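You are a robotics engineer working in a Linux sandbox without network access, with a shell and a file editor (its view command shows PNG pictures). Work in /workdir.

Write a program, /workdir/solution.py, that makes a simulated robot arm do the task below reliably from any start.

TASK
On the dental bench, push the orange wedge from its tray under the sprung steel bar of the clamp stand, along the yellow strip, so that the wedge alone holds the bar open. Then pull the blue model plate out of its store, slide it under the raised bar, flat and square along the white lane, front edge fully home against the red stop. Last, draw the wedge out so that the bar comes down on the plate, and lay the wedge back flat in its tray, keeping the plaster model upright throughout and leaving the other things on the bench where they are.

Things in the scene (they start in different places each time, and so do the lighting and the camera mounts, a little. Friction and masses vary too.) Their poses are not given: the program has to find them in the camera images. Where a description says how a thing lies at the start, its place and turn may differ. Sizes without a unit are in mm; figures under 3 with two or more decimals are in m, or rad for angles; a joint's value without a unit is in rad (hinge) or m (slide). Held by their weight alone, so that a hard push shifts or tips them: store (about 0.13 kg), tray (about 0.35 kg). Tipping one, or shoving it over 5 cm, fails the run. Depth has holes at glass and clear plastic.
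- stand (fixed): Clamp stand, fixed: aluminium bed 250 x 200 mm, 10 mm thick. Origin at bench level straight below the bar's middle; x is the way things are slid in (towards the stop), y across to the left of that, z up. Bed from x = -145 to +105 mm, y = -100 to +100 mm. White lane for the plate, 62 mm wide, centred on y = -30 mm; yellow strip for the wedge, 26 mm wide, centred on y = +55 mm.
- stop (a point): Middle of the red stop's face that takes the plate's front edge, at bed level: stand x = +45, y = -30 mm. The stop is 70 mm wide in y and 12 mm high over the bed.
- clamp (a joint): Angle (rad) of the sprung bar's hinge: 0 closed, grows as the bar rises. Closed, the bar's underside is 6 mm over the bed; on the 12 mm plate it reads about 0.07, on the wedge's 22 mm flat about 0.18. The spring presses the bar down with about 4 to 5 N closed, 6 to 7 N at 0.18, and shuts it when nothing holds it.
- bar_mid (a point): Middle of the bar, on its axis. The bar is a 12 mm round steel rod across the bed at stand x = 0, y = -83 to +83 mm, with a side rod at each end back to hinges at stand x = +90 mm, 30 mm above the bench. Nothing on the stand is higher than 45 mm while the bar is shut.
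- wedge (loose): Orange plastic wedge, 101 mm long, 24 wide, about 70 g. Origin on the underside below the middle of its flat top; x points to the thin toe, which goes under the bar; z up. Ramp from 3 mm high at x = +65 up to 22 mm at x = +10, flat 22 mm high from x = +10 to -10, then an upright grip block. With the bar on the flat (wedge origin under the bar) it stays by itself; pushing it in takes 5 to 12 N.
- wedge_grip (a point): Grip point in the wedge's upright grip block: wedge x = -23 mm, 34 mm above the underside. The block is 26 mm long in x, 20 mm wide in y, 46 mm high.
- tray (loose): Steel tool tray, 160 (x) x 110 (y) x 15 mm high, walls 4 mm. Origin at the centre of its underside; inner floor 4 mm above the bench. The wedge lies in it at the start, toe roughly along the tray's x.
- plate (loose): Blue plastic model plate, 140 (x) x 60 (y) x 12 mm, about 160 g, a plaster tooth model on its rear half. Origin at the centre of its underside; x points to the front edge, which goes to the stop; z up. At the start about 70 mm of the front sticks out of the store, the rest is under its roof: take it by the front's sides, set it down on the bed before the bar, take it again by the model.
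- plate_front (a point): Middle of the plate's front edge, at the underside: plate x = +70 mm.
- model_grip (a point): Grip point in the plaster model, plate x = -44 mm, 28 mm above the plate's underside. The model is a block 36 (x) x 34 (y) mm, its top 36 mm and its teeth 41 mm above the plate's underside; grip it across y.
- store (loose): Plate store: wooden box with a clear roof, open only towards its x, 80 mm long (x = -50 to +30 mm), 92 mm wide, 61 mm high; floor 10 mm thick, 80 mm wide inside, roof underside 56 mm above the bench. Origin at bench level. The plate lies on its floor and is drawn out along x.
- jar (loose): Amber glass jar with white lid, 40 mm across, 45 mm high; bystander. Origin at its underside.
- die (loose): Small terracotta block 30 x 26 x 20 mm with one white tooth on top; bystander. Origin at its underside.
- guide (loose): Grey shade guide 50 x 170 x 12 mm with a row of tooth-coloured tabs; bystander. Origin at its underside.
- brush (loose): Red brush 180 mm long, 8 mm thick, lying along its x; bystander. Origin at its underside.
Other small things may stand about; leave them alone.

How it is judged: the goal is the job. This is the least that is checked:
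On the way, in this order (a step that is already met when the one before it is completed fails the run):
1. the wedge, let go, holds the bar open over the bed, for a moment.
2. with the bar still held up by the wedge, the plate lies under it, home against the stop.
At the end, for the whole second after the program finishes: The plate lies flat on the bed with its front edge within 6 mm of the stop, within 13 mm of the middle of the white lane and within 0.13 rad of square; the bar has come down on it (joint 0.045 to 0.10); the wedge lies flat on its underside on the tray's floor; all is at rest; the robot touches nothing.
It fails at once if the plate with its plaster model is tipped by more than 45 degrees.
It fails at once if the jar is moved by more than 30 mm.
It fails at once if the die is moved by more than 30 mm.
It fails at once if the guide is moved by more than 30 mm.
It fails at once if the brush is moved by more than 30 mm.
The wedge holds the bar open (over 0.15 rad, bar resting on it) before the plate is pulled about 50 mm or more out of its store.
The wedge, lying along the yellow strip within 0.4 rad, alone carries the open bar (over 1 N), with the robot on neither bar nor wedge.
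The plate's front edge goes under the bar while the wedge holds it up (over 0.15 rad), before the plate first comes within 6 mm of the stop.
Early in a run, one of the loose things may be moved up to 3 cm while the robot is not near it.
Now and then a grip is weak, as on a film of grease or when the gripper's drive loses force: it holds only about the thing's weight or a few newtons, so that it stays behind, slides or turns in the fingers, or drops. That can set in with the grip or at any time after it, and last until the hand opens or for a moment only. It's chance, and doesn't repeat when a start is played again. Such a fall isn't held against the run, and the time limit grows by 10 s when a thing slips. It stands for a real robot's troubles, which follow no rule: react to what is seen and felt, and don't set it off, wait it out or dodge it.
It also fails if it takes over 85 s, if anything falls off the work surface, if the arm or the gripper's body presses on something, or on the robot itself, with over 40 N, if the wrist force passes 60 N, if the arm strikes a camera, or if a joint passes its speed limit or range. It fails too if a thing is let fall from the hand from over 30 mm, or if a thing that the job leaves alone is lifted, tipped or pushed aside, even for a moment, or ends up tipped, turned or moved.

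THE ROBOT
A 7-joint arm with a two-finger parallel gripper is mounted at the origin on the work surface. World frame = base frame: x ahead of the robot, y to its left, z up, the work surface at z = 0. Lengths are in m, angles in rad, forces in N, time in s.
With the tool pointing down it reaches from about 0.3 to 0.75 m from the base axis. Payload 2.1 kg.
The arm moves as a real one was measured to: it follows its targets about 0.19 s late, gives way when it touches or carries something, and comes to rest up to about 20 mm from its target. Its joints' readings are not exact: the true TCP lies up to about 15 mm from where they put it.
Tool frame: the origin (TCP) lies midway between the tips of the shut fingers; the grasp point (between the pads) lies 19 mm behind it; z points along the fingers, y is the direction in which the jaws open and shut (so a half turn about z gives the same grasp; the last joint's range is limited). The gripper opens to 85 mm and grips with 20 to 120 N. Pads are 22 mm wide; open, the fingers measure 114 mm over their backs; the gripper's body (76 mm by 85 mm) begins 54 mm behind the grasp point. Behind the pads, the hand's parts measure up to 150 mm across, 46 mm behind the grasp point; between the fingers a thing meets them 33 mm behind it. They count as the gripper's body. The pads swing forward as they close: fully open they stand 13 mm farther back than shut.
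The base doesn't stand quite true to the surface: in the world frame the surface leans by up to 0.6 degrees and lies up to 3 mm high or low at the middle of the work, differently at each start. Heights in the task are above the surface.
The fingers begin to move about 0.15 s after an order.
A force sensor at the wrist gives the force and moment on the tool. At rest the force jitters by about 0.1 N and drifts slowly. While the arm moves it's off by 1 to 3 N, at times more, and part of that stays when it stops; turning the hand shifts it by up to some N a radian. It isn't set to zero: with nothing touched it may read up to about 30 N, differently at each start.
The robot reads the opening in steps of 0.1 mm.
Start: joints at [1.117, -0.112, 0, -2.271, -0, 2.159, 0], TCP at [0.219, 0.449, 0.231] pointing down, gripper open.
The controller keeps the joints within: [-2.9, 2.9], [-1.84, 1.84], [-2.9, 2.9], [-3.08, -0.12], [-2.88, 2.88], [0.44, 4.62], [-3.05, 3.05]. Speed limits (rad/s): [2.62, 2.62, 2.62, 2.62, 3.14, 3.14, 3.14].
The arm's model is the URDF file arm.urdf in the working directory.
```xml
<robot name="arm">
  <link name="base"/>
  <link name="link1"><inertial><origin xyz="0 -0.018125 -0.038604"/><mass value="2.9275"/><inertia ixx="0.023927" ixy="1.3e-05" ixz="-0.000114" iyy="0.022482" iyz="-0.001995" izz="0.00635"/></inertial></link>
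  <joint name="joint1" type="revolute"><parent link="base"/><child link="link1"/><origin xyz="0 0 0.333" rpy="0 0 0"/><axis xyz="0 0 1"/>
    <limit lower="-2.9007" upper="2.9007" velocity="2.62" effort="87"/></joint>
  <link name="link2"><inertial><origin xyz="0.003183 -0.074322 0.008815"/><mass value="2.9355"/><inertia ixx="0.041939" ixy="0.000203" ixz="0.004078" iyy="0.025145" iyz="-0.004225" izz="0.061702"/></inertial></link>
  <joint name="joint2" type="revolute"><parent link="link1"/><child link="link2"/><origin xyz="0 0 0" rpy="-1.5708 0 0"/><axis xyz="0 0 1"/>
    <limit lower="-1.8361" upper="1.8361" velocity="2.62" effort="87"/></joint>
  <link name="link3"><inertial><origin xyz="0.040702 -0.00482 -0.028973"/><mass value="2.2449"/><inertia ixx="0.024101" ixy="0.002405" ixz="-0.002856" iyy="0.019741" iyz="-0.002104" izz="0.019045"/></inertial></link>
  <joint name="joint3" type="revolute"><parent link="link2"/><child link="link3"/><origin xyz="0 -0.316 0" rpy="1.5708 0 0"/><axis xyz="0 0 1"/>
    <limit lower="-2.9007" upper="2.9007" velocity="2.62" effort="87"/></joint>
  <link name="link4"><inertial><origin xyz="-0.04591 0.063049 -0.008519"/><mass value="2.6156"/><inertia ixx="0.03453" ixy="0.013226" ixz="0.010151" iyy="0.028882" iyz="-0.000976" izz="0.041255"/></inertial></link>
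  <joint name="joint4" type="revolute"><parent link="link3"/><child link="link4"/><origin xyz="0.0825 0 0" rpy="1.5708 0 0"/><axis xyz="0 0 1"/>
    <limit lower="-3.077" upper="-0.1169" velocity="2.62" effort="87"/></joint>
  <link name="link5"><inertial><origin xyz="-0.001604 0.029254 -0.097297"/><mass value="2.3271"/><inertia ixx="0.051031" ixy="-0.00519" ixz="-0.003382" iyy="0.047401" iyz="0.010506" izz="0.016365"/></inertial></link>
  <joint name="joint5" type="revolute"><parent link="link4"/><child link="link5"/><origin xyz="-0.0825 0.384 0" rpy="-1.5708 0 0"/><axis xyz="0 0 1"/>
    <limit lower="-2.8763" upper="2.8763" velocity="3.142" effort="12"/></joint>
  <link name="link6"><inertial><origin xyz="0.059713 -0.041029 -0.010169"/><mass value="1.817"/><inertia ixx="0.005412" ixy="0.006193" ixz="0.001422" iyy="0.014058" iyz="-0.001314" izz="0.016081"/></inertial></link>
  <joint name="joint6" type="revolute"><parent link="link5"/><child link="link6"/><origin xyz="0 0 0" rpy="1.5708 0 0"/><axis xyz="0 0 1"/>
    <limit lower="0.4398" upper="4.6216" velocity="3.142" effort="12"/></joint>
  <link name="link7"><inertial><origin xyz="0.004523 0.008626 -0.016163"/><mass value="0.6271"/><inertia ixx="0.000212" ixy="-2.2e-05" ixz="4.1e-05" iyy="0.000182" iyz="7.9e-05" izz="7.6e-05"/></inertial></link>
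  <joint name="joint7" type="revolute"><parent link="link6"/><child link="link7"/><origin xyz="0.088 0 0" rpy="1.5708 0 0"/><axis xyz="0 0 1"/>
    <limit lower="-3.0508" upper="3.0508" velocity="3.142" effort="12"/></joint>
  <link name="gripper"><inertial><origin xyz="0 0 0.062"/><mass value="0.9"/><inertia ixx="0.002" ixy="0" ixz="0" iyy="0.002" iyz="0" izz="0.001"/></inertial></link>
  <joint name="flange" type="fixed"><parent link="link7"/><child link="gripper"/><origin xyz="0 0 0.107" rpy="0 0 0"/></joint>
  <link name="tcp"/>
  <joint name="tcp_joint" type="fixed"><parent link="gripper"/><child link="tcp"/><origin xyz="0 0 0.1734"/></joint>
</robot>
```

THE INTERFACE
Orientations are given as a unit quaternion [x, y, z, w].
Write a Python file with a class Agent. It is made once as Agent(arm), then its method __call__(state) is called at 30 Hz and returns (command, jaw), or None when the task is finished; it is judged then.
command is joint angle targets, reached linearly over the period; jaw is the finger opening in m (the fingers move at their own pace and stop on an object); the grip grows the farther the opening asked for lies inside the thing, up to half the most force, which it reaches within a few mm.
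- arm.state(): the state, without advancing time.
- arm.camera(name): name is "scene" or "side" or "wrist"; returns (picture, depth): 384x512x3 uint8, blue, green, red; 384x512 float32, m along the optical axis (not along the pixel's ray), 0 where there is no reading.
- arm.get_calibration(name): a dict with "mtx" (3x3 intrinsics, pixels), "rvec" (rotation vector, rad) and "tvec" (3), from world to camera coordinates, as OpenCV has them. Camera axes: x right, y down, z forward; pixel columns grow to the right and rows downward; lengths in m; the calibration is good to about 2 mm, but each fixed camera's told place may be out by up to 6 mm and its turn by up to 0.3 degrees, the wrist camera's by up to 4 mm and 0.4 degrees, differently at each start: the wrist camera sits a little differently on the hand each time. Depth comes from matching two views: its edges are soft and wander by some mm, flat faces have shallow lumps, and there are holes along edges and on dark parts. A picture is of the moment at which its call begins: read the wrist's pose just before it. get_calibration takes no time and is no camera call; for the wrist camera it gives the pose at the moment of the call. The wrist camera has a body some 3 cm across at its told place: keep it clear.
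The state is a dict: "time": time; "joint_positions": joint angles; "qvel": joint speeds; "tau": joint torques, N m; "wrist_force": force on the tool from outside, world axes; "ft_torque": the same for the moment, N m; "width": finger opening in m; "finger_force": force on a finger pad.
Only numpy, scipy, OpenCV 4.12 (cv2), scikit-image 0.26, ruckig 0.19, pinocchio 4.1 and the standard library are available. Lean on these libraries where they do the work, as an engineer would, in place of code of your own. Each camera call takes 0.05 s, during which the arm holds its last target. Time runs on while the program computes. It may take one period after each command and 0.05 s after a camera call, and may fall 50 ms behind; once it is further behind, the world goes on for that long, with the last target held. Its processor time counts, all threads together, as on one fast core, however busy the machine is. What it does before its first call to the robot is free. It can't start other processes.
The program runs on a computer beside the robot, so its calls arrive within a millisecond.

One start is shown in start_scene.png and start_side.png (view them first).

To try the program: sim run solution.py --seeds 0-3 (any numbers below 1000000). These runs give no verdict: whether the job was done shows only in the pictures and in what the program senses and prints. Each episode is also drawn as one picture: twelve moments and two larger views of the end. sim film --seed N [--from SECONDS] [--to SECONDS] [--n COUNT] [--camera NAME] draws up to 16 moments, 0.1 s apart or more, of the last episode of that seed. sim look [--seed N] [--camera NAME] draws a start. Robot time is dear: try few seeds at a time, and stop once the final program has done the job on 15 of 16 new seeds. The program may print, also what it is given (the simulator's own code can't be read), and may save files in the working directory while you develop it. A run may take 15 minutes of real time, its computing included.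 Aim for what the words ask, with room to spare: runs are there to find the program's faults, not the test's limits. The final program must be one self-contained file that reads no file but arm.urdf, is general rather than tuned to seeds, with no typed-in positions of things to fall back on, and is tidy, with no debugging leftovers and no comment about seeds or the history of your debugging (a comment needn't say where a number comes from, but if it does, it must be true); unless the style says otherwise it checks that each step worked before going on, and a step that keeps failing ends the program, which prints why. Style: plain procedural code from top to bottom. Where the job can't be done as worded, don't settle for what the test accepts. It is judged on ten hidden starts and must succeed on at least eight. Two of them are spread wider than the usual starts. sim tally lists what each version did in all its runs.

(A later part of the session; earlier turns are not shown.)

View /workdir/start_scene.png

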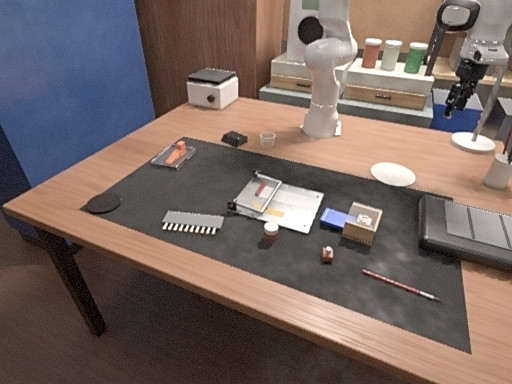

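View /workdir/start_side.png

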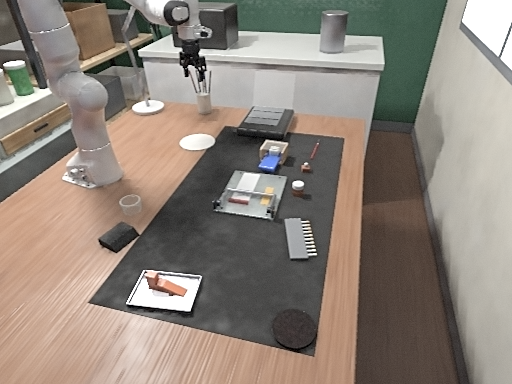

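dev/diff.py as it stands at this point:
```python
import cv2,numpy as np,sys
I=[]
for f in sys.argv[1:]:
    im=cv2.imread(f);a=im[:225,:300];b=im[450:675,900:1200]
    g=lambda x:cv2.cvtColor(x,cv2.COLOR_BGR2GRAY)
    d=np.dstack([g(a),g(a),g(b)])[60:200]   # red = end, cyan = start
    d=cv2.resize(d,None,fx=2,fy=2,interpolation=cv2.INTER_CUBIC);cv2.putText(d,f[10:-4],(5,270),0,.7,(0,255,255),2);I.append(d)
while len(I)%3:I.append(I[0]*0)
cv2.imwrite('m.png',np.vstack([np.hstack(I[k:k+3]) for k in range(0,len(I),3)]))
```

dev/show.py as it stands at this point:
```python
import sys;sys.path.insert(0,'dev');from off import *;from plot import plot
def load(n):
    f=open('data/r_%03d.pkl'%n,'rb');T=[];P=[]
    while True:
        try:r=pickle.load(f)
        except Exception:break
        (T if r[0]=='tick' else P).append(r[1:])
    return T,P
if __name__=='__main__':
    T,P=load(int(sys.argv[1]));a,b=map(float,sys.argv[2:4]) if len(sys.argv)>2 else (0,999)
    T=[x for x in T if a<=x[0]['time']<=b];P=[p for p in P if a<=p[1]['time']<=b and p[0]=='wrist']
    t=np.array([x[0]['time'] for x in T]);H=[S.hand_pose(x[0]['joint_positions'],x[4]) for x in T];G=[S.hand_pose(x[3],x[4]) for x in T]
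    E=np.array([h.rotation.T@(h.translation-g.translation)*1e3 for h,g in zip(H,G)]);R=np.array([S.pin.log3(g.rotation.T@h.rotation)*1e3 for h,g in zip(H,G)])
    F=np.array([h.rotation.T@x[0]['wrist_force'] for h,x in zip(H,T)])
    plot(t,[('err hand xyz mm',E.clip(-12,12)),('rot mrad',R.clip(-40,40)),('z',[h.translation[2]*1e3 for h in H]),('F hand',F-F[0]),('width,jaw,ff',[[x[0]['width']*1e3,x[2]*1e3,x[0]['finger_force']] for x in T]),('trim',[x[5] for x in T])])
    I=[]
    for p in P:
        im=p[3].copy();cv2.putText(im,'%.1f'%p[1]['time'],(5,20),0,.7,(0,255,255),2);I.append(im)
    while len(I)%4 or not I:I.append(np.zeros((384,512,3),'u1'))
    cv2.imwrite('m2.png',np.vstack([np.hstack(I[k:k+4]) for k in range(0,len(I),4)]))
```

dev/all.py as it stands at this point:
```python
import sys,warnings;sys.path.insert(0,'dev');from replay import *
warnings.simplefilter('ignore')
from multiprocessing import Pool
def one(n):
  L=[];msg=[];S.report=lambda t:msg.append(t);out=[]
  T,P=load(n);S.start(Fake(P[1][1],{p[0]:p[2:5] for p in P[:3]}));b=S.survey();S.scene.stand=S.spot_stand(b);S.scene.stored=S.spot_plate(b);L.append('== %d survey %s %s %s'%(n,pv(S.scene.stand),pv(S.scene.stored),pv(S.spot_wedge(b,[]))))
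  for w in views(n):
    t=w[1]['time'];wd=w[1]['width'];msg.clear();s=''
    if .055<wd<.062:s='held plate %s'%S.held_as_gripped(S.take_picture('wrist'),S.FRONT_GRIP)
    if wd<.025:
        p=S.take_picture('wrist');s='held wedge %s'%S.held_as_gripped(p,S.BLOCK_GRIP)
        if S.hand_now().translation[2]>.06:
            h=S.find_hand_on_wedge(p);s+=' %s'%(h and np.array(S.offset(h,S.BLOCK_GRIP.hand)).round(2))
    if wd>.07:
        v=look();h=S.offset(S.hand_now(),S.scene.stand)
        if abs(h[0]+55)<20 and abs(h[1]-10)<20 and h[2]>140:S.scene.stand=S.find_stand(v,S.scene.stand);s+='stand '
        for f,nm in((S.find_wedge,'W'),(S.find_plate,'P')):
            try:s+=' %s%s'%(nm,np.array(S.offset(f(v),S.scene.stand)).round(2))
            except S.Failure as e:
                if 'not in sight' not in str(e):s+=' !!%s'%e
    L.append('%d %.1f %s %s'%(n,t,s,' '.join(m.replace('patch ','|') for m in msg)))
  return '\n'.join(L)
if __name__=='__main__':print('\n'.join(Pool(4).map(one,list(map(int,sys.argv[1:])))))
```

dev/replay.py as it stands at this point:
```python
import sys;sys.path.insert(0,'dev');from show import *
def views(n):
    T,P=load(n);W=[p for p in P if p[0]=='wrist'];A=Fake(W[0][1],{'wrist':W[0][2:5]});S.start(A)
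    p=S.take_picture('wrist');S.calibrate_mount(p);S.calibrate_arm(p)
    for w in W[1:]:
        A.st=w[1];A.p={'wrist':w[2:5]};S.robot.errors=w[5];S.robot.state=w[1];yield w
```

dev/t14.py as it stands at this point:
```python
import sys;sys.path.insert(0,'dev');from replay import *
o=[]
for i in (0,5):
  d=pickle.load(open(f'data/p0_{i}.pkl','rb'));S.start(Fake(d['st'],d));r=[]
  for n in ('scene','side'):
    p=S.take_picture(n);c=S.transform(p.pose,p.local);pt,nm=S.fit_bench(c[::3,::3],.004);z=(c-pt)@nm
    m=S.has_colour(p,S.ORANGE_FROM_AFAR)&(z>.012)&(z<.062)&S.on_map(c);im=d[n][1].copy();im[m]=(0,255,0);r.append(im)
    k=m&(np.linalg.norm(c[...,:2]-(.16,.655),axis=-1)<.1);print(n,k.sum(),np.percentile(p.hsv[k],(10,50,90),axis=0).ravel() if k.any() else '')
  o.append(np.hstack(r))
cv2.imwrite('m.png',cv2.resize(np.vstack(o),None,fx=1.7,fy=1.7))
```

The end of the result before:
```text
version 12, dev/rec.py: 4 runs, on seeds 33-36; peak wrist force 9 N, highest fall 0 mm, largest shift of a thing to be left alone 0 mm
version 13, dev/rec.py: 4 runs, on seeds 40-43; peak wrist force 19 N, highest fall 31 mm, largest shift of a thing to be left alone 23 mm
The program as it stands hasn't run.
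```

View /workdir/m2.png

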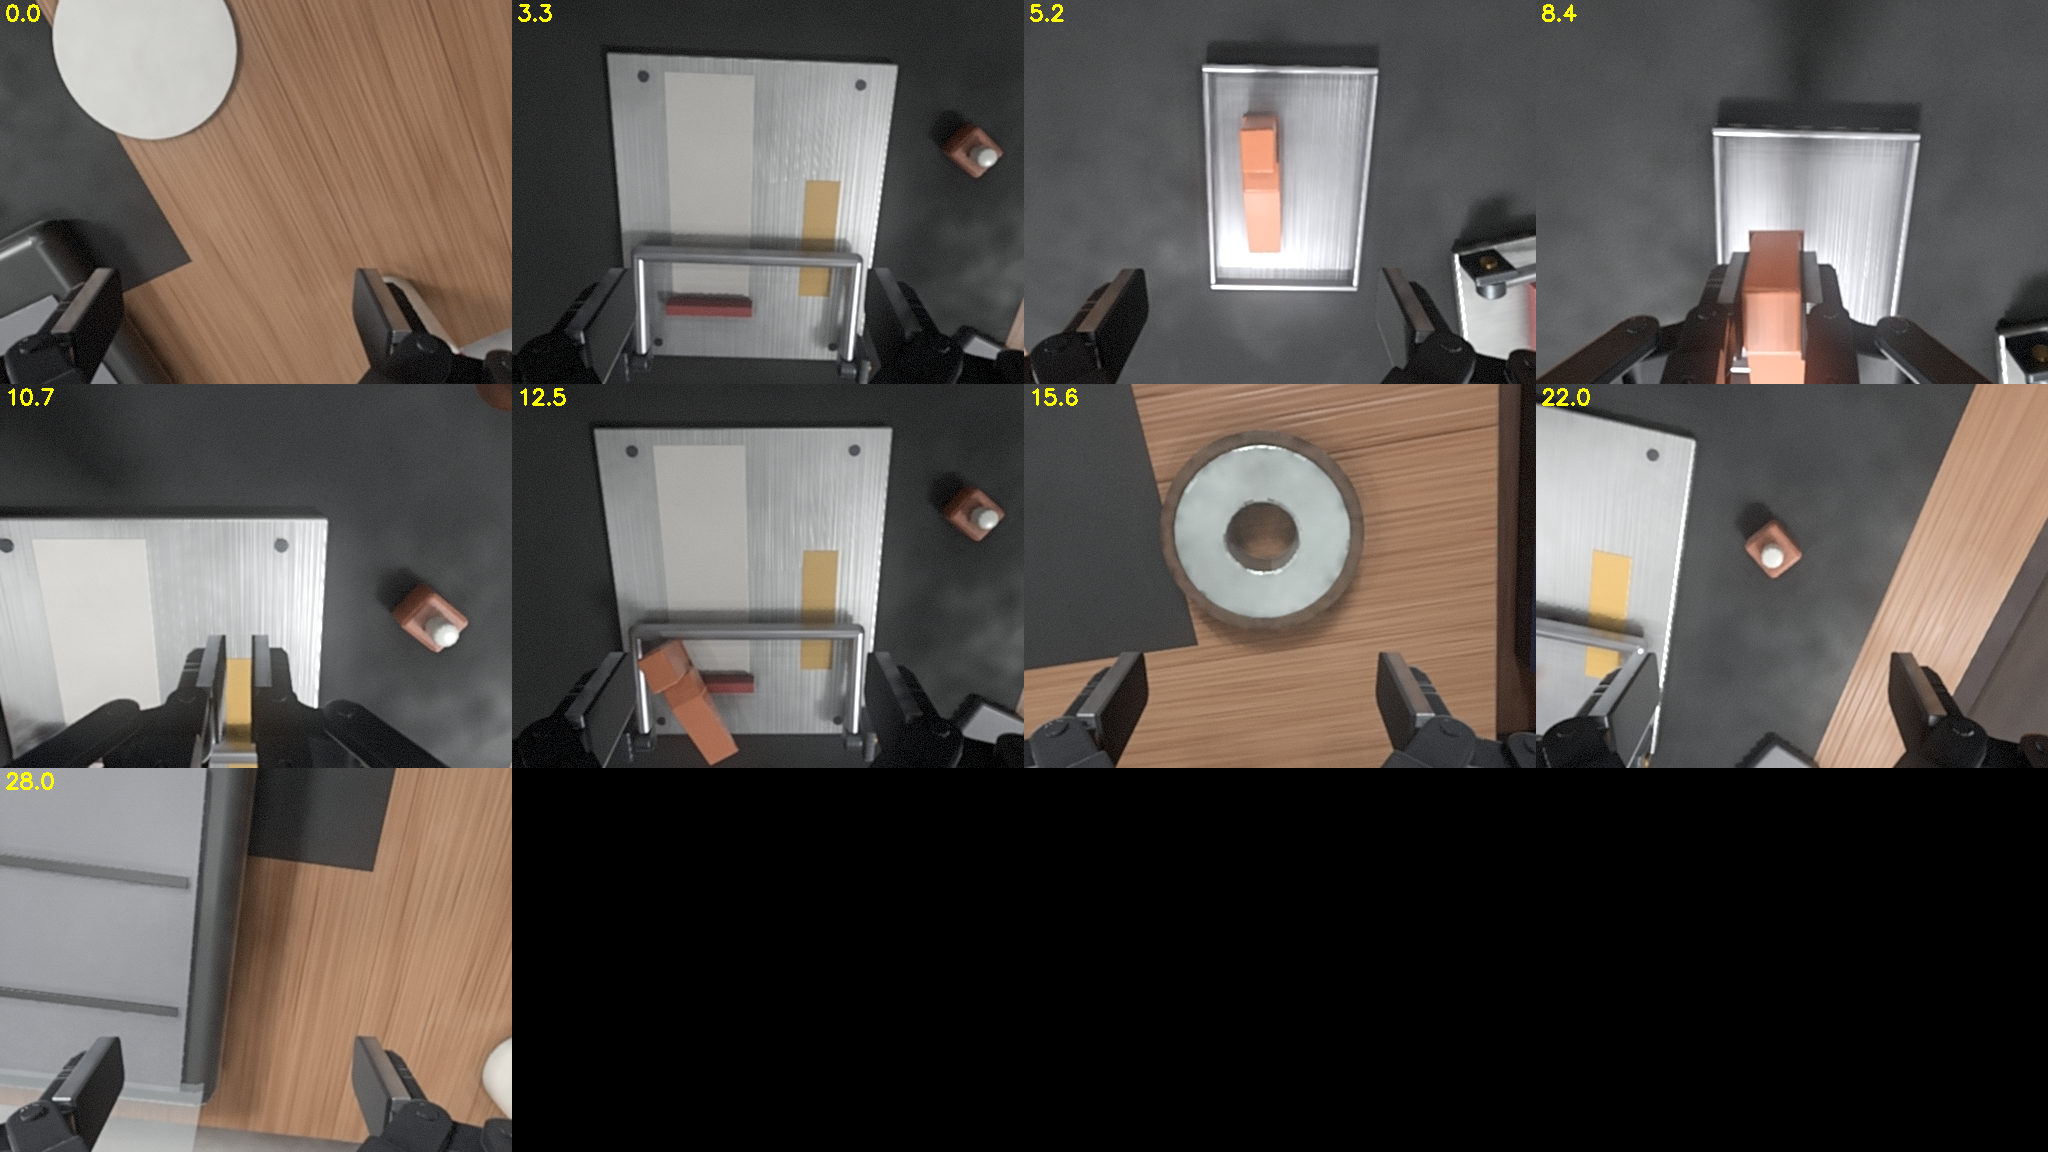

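```bash
cd /workdir && python3 dev/diff.py pics/film_53_4*.png && cp m.png m3.png && python3 dev/show.py 39 16 30; OMP_NUM_THREADS=1 python3 dev/all.py 39 40 41 42 | cut -c1-170
```

View /workdir/m3.png

View /workdir/m.png

View /workdir/m2.png

```text
== 39 survey [ 576.   -216.      0.     -1.44] [446.332 209.151   0.     -1.861] [ 368.807 -352.792    0.      -0.256]
39 3.6 stand  
39 5.4  W[ 108.62 -226.35    3.79    1.12    0.  ] 
39 8.6 held wedge True [1.85 0.   2.89 0.   0.12] 
39 10.6 held wedge True [1.88 0.   2.64 0.   0.14] 
39 15.8 stand  W[ 0.35 55.22  9.92  0.    0.  ] 
39 17.9  !!too little of the plate is in sight 
39 22.8  !!too little of the plate is in sight 
39 27.9 held plate True 
39 32.7 stand  W[ 0.04 55.42  9.63  0.01  0.  ] P[-85.04 -31.22   9.59   0.01   0.  ] 
39 39.9 stand  W[ 0.84 55.14  9.36  0.    0.  ] P[-24.88 -30.03   9.68  -0.     0.  ] 
39 40.4 stand  W[ 0.31 55.54  9.66  0.    0.  ] P[-24.66 -29.87   9.84  -0.     0.  ] 
39 44.3 held wedge True 
39 45.1 held wedge True [ 0.6   0.   -0.61  0.    0.02] 
39 47.2 held wedge True [ 0.69  0.   -0.44  0.    0.02] 
39 50.2  W[ 127.74 -233.67    3.9     1.11    0.  ] !!too little of the plate is in sight 
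39 52.1 stand  P[-24.77 -29.89   9.97  -0.01   0.  ] 
== 40 survey [576.    -48.      0.     -1.833] [448.674 289.762   0.     -1.626] [ 454.521 -435.557    0.      -0.182]
40 3.3 stand  
40 5.5  W[405.23 -31.     3.76   1.59   0.  ] 
40 8.6 held wedge True [ 0.03  0.   -0.57  0.    0.  ] 
40 10.8 held wedge True [ 0.38  0.   -0.6   0.    0.02] 
40 15.8 stand  W[-1.59 54.73  9.87 -0.    0.  ] 
40 17.3  P[-300.63 -205.58    9.85    0.11    0.  ] 
40 22.4  
40 24.2  P[-211.2  -194.44    0.02    0.1     0.  ] 
40 25.1  P[-210.92 -194.31   -0.15    0.1     0.  ] 
40 35.3 stand  W[-1.65 54.59  9.99 -0.    0.  ] P[-24.52 -28.94   9.8   -0.     0.  ] 
40 35.8 stand  W[-1.   54.95  9.4  -0.02  0.  ] P[-24.26 -28.69   9.75  -0.     0.  ] 
40 39.7 held wedge True 
40 40.6 held wedge True [-0.36  0.   -0.53  0.    0.  ] 
40 42.9 held wedge True [-0.06  0.   -0.65  0.    0.  ] 
40 45.9  W[414.54 -22.53   3.84   1.68   0.  ] 
40 48.2 stand  P[-24.66 -28.75   9.89  -0.01   0.  ] 
== 41 survey [624.   -60.     0.    -1.44] [555.039 285.496   0.     -1.642] [ 448.387 -303.835    0.      -0.15 ]
41 3.3 stand  
41 5.2  W[ 225.71 -194.66    3.71    1.34    0.  ] 
41 8.4 held wedge True [0.14 0.   0.12 0.   0.02] 
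41 10.7 held wedge False None the grip has given way
41 12.5 stand  
41 15.6  
41 22.0  
41 28.0  
== 42 survey [540.   -96.     0.    -1.44] [690.721 164.863   0.     -2.328] [ 554.092 -321.527    0.       0.194]
42 3.0 stand  
42 5.1  W[223.21 -16.63   3.3    1.59   0.  ] 
42 8.2 held wedge True [-0.27  0.    0.67  0.    0.02] 
42 10.3 held wedge True [-0.28  0.   -0.5   0.    0.  ] 
42 15.4 stand  W[-0.71 53.72 10.22 -0.    0.  ] 
42 17.4  P[-248.78  163.73    9.79    0.05    0.  ] 
42 22.9 held plate True 
42 27.4 stand  W[-0.91 53.91  9.65 -0.    0.  ] P[-87.04 -30.29   9.7   -0.01   0.  ] 
42 35.5 stand  W[-0.69 54.16  9.76 -0.    0.  ] P[-24.48 -30.01  10.    -0.     0.  ] 
42 35.9 stand  W[-0.66 53.64  9.8  -0.01  0.  ] P[-24.89 -30.34   9.91  -0.     0.  ] 
42 39.8 held wedge True 
42 40.7 held wedge True [-0.18  0.   -0.21  0.    0.  ] 
42 42.9 held wedge False None the grip has given way
42 46.9  W[ 494.31 -197.75   17.83   -0.83    1.41] 
42 48.5  
42 51.6  W[228.43 -32.77   3.69   2.04   0.  ] !!too little of the plate is in sight 
42 55.1 held wedge True [-0.3   0.   -0.31  0.    0.  ] 
42 56.3 held wedge True [-0.09  0.    0.03  0.    0.  ] 
42 59.7  W[208.39 -33.19   3.59   1.67   0.  ] !!too little of the plate is in sight 
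42 61.9 stand  P[-24.65 -30.27  10.03  -0.     0.  ]
```

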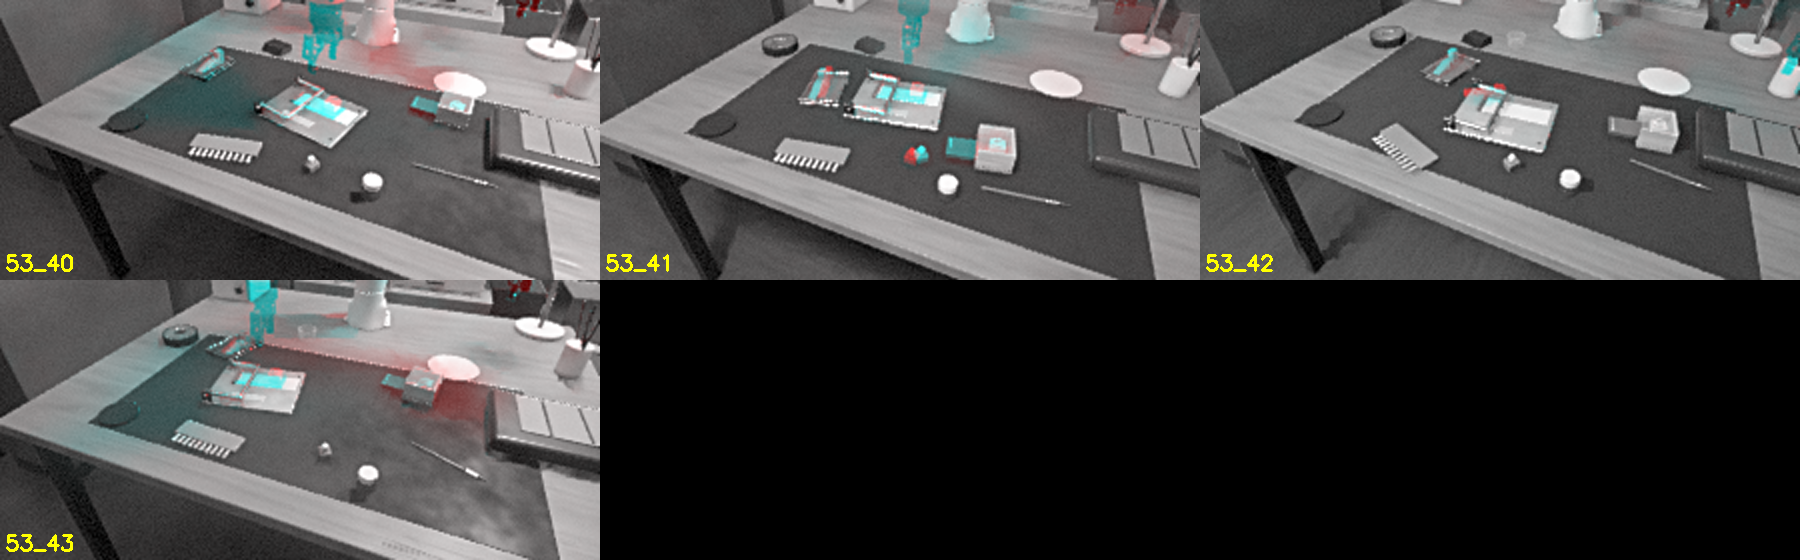

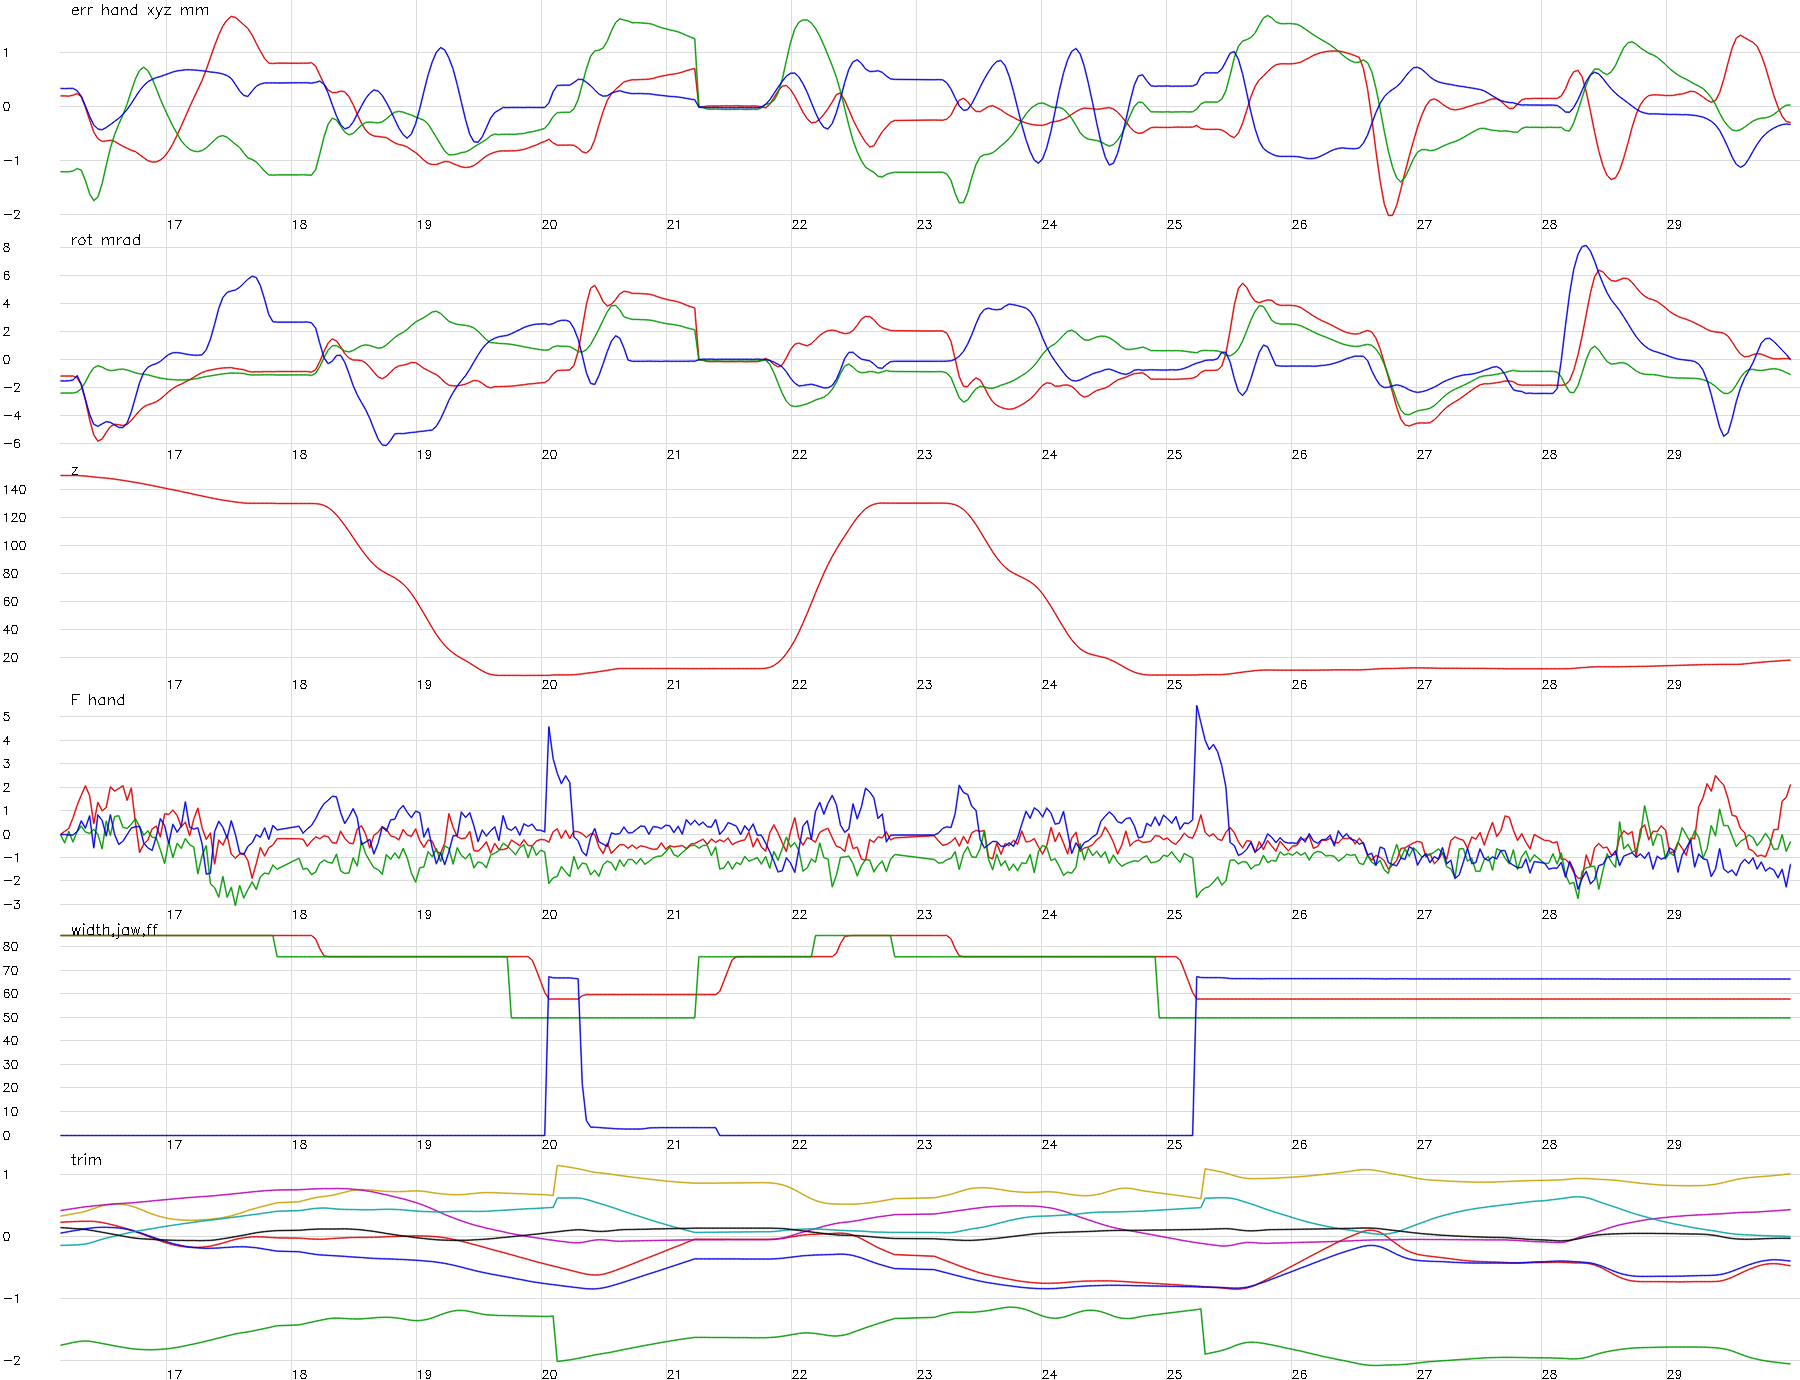

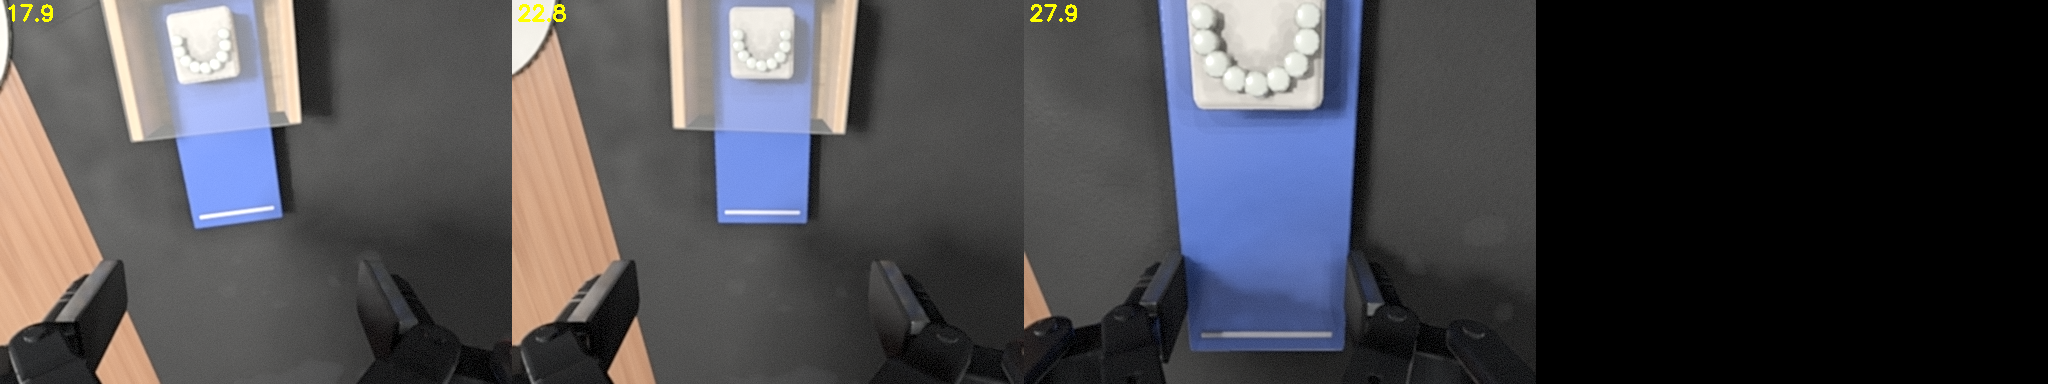

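```bash
cd /workdir && sim film --seed 41 --from 17 --to 27 --n 16 --camera side; python3 dev/show.py 42 0 30
```

View /workdir/m2.png

View /workdir/pics/film_53_41.png

```text
picture: /workdir/pics/part_2_41.png
```

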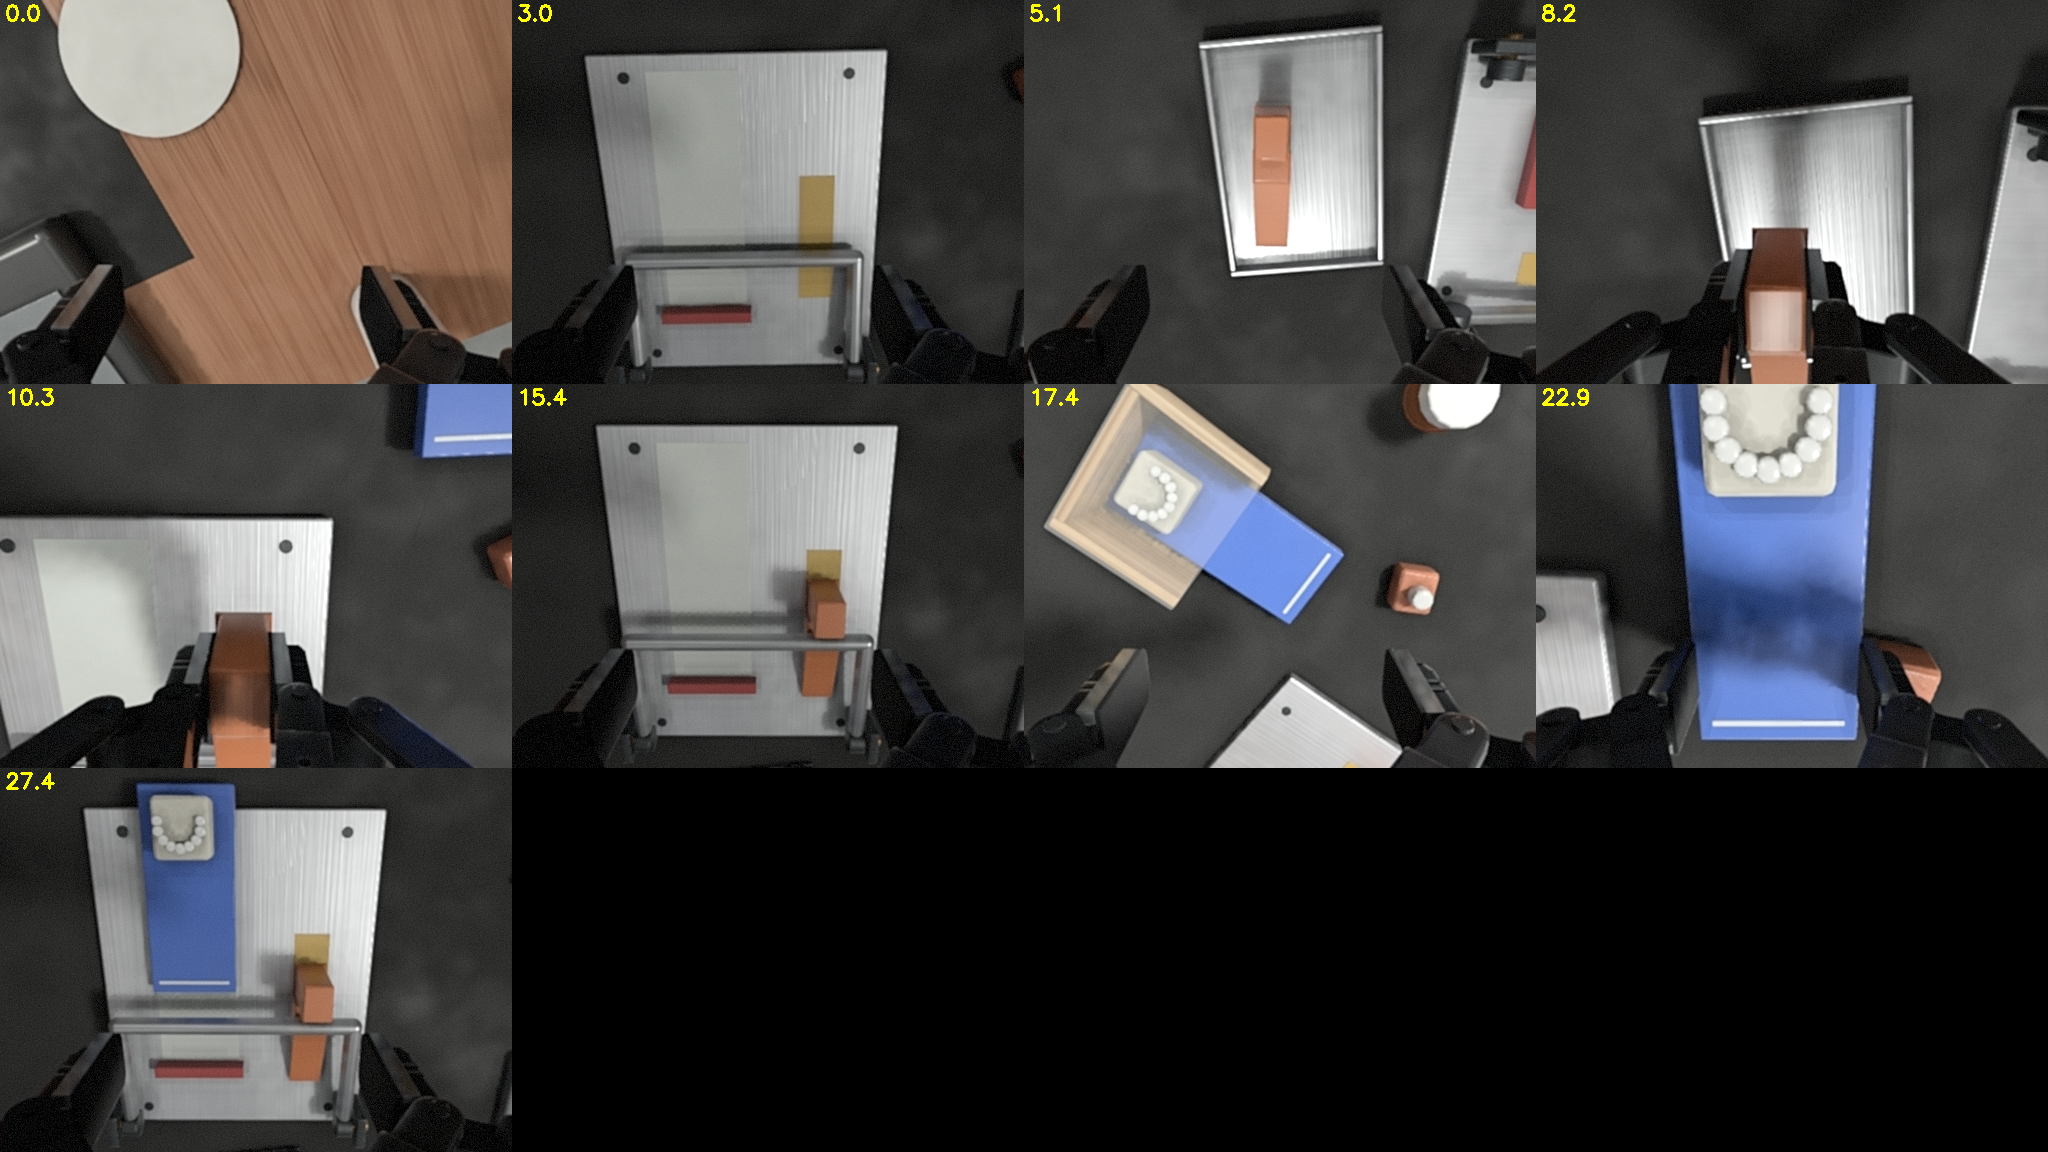

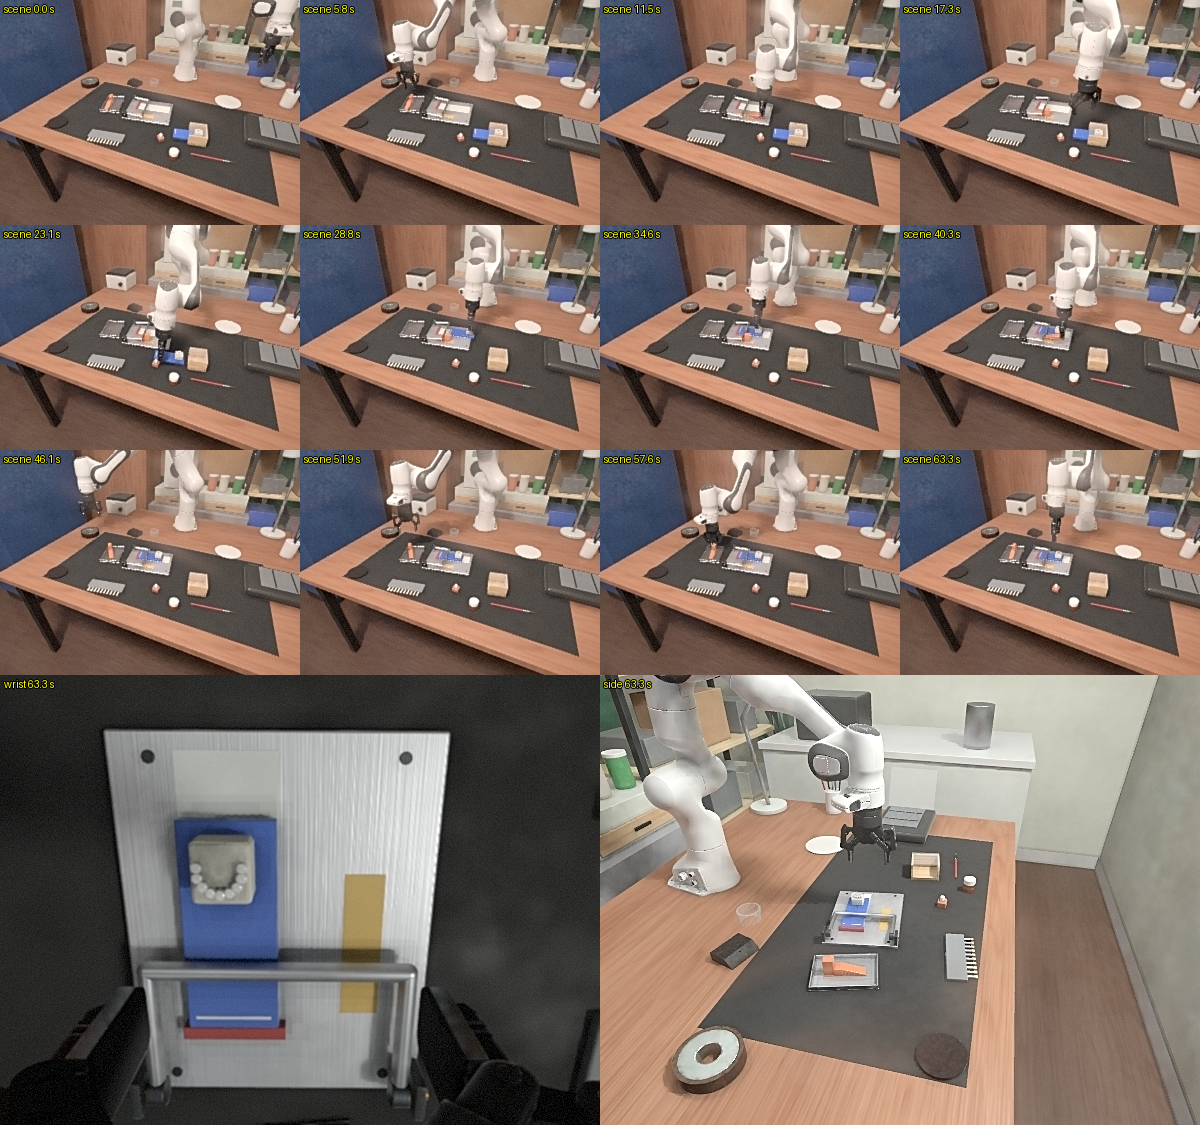

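```bash
cd /workdir && cat dev/off.py dev/pick.py dev/t12.py; cat > dev/t14.py <<'E'
import sys,warnings;sys.path.insert(0,'dev');from replay import *
import traceback
warnings.simplefilter('ignore')
def setup(n):
  T,P=load(n);S.start(Fake(P[1][1],{p[0]:p[2:5] for p in P[:3]}));b=S.survey();S.scene.stand=S.spot_stand(b);S.scene.stored=S.spot_plate(b);return b
I=[]
for n,ts in((41,[12.5,15.6]),(42,[46.9,48.5]),(39,[17.9,22.8])):
  setup(n)
  for w in views(n):
    t=w[1]['time']
    if t<4:S.scene.stand=S.find_stand(look(),S.scene.stand)
    if min(abs(t-x) for x in ts)>.06:continue
    v=look();im=w[3].copy()
    if n==39:
        try:print(pv(S.find_plate(v)))
        except S.Failure:print(traceback.format_exc()[-500:])
        m=S.has_colour(v,S.BLUE)
    else:
        raised=S.well_inside(v,S.ORANGE)&(v.points[...,2]>.005)
        m=raised&(cv2.morphologyEx(cv2.medianBlur(raised.astype('u1'),3),cv2.MORPH_OPEN,np.ones((9,9)))>0)
        for gap in(4,0):
          for b in S.blobs(v.points[m],gap):
            f=S.fit_wedge(b,v.pose.translation) if len(b)>250 else (0,S.frame());print(n,t,gap,len(b),np.ptp(b,axis=0).round(3),round(f[0]*1e3,2),np.round(S.offset(f[1],S.scene.stand),2))
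    z=cv2.applyColorMap((np.nan_to_num(v.points[...,2],nan=-1)*3500+20).clip(0,255).astype('u1'),cv2.COLORMAP_JET)
    o=im.copy();o[m]=(0,255,0);I.append(np.vstack([im,o,z]))
cv2.imwrite('m.png',cv2.resize(np.hstack(I),None,fx=.65,fy=.65))
E
OMP_NUM_THREADS=1 python3 dev/t14.py
```

View /workdir/m.png

```text
import sys,pickle,time,cv2,numpy as np;sys.path.insert(0,'.');import solution as S
np.set_printoptions(precision=3,suppress=True,linewidth=200)
class Fake:
    def __init__(s,st,pics):s.st=st;s.p=pics
    def state(s):return s.st
    def get_calibration(s,n):return s.p[n][0]
    def camera(s,n):return s.p[n][1:]
def draw(im,cam,lens,shape,pose,col=(0,255,0),k=1):
    p=S.transform(cam.inverse()*pose,shape.edges)@lens.T
    for u,v in p[:,:2]/p[:,2:]:cv2.circle(im,(int(round((u+.5)*k-.5)),int(round((v+.5)*k-.5))),0 if k==1 else 1,col,-1)
def look():
    S.robot.state=S.robot.arm.st;real=S.settle;S.settle=lambda *a:iter(())
    try:next(S.look())
    except StopIteration as e:return e.value
    finally:S.settle=real
def pv(p):return np.r_[p.translation*1e3,S.yaw_of(p)]
import sys;sys.path.insert(0,'dev');from replay import *
out=[]
for a in sys.argv[1:]:
    n,t=a.split(':');T,P=load(int(n));w=min([p for p in P if p[0]=='wrist'],key=lambda p:abs(p[1]['time']-float(t)))
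    im=w[3].copy();v=S.SimpleNamespace(hsv=cv2.cvtColor(cv2.blur(im,(2,2)),cv2.COLOR_BGR2HSV));d=im.copy();d[S.has_colour(v,S.ORANGE)]=(0,255,0);d[S.has_colour(v,S.BLUE)]=(255,255,0);d[w[4]==0]=(0,0,255)
    cv2.putText(im,'%s %.1f'%(n,w[1]['time']),(5,20),0,.7,(0,255,255),2);out.append(np.vstack([im,d]))
while len(out)%4:out.append(out[0]*0)
cv2.imwrite('m.png',np.vstack([np.hstack(out[k:k+4]) for k in range(0,len(out),4)]))
import sys,glob;sys.path.insert(0,'dev');from replay import *
L=[('p%d'%i,pickle.load(open(f'data/p0_{i}.pkl','rb'))) for i in range(9)]
for n in list(range(7,23)):
    T,P=load(n);d={p[0]:p[2:5] for p in P[:3]};d['st']=P[0][1];L.append((n,d))
for n,d in L:
    S.start(Fake(d['st'],d));b=S.survey();S.scene.stored=S.spot_plate(b);w=S.spot_wedge(b,[])
    o=S.coloured(b,S.ORANGE_FROM_AFAR,12,62);o=o[abs(np.linalg.norm(o[:,:2],axis=1)-.54)<.28];o=o[np.linalg.norm(o[:,:2]-(S.scene.stored*S.shift(-35)).translation[:2],axis=1)>.095];raised=b.points[b.points[:,2]>.016]
    sc=sorted([len(bl)*min(1,len(bl)/(1+(np.linalg.norm(raised[:,:2]-bl[:,:2].mean(0),axis=1)<.06).sum()))**2*np.std(bl[:,:2],axis=0).sum() for bl in S.blobs(o,1) if (raised[np.linalg.norm(raised[:,:2]-bl[:,:2].mean(0),axis=1)<.06,2]>.068).sum()<10])[::-1]
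    print(n,pv(S.spot_stand(b)),pv(S.scene.stored),pv(w),np.array(sc[:3]))
T,P=load(17);F=[p for p in P if p[0]!='wrist'][2:4];S.start(Fake(F[0][1],{p[0]:p[2:5] for p in F}));b=S.survey();S.scene.stand=S.spot_stand(b);S.scene.stored=S.spot_plate(b)
pts=b.points[b.points[:,2]>.012];own=S.transform(S.scene.stored.inverse(),pts);k=(own[:,0]>.08)&(own[:,0]<.3)&(abs(own[:,1])<.1);print(pv(S.scene.stored),k.sum(),pts[k][::4])
41 12.4583 4 4994 [0.068 0.137 0.057] 1.08 [ 43.2  -46.18  21.59   0.47   0.3 ]
41 12.4583 4 1093 [0.027 0.032 0.021] 1.1 [-84.55 165.25   8.1    2.46   1.58]
41 12.4583 0 4994 [0.068 0.137 0.057] 1.08 [ 43.2  -46.18  21.59   0.47   0.3 ]
41 12.4583 0 1093 [0.027 0.032 0.021] 1.1 [-84.55 165.25   8.1    2.46   1.58]
41 15.6417 4 846 [0.03  0.039 0.029] 0.63 [ 488.62 -243.74   15.29   -2.74    1.33]
41 15.6417 0 846 [0.03  0.039 0.029] 0.63 [ 488.62 -243.74   15.29   -2.74    1.33]
42 46.8833 4 3100 [0.138 0.13  0.029] 3.71 [ 464.09 -196.12    3.32   -3.06    0.52]
42 46.8833 0 93 [0.02  0.009 0.027] 0.0 [-179.47 -513.31    0.51    1.42    0.  ]
42 46.8833 0 2028 [0.114 0.061 0.029] 1.63 [ 409.85 -189.44   20.57    0.62    1.56]
42 46.8833 0 979 [0.05  0.046 0.028] 0.89 [ 492.81 -192.74   17.96   -0.83    1.41]
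42 48.5333 4 3572 [0.14  0.12  0.029] 3.58 [ 418.68 -199.17   42.53   -1.82    2.29]
42 48.5333 0 215 [0.023 0.015 0.027] 0.0 [-179.47 -513.31    0.51    1.42    0.  ]
42 48.5333 0 81 [0.022 0.014 0.027] 0.0 [-179.47 -513.31    0.51    1.42    0.  ]
42 48.5333 0 2712 [0.126 0.061 0.029] 1.74 [ 405.3  -200.09   20.9     0.83    1.57]
42 48.5333 0 89 [0.008 0.005 0.02 ] 0.0 [-179.47 -513.31    0.51    1.42    0.  ]
42 48.5333 0 475 [0.019 0.035 0.028] 0.68 [ 501.34 -184.64    9.09    2.44    0.18]
[427.058 214.468   9.383  -1.71 ]
[428.885 214.726   9.246  -1.722]
```

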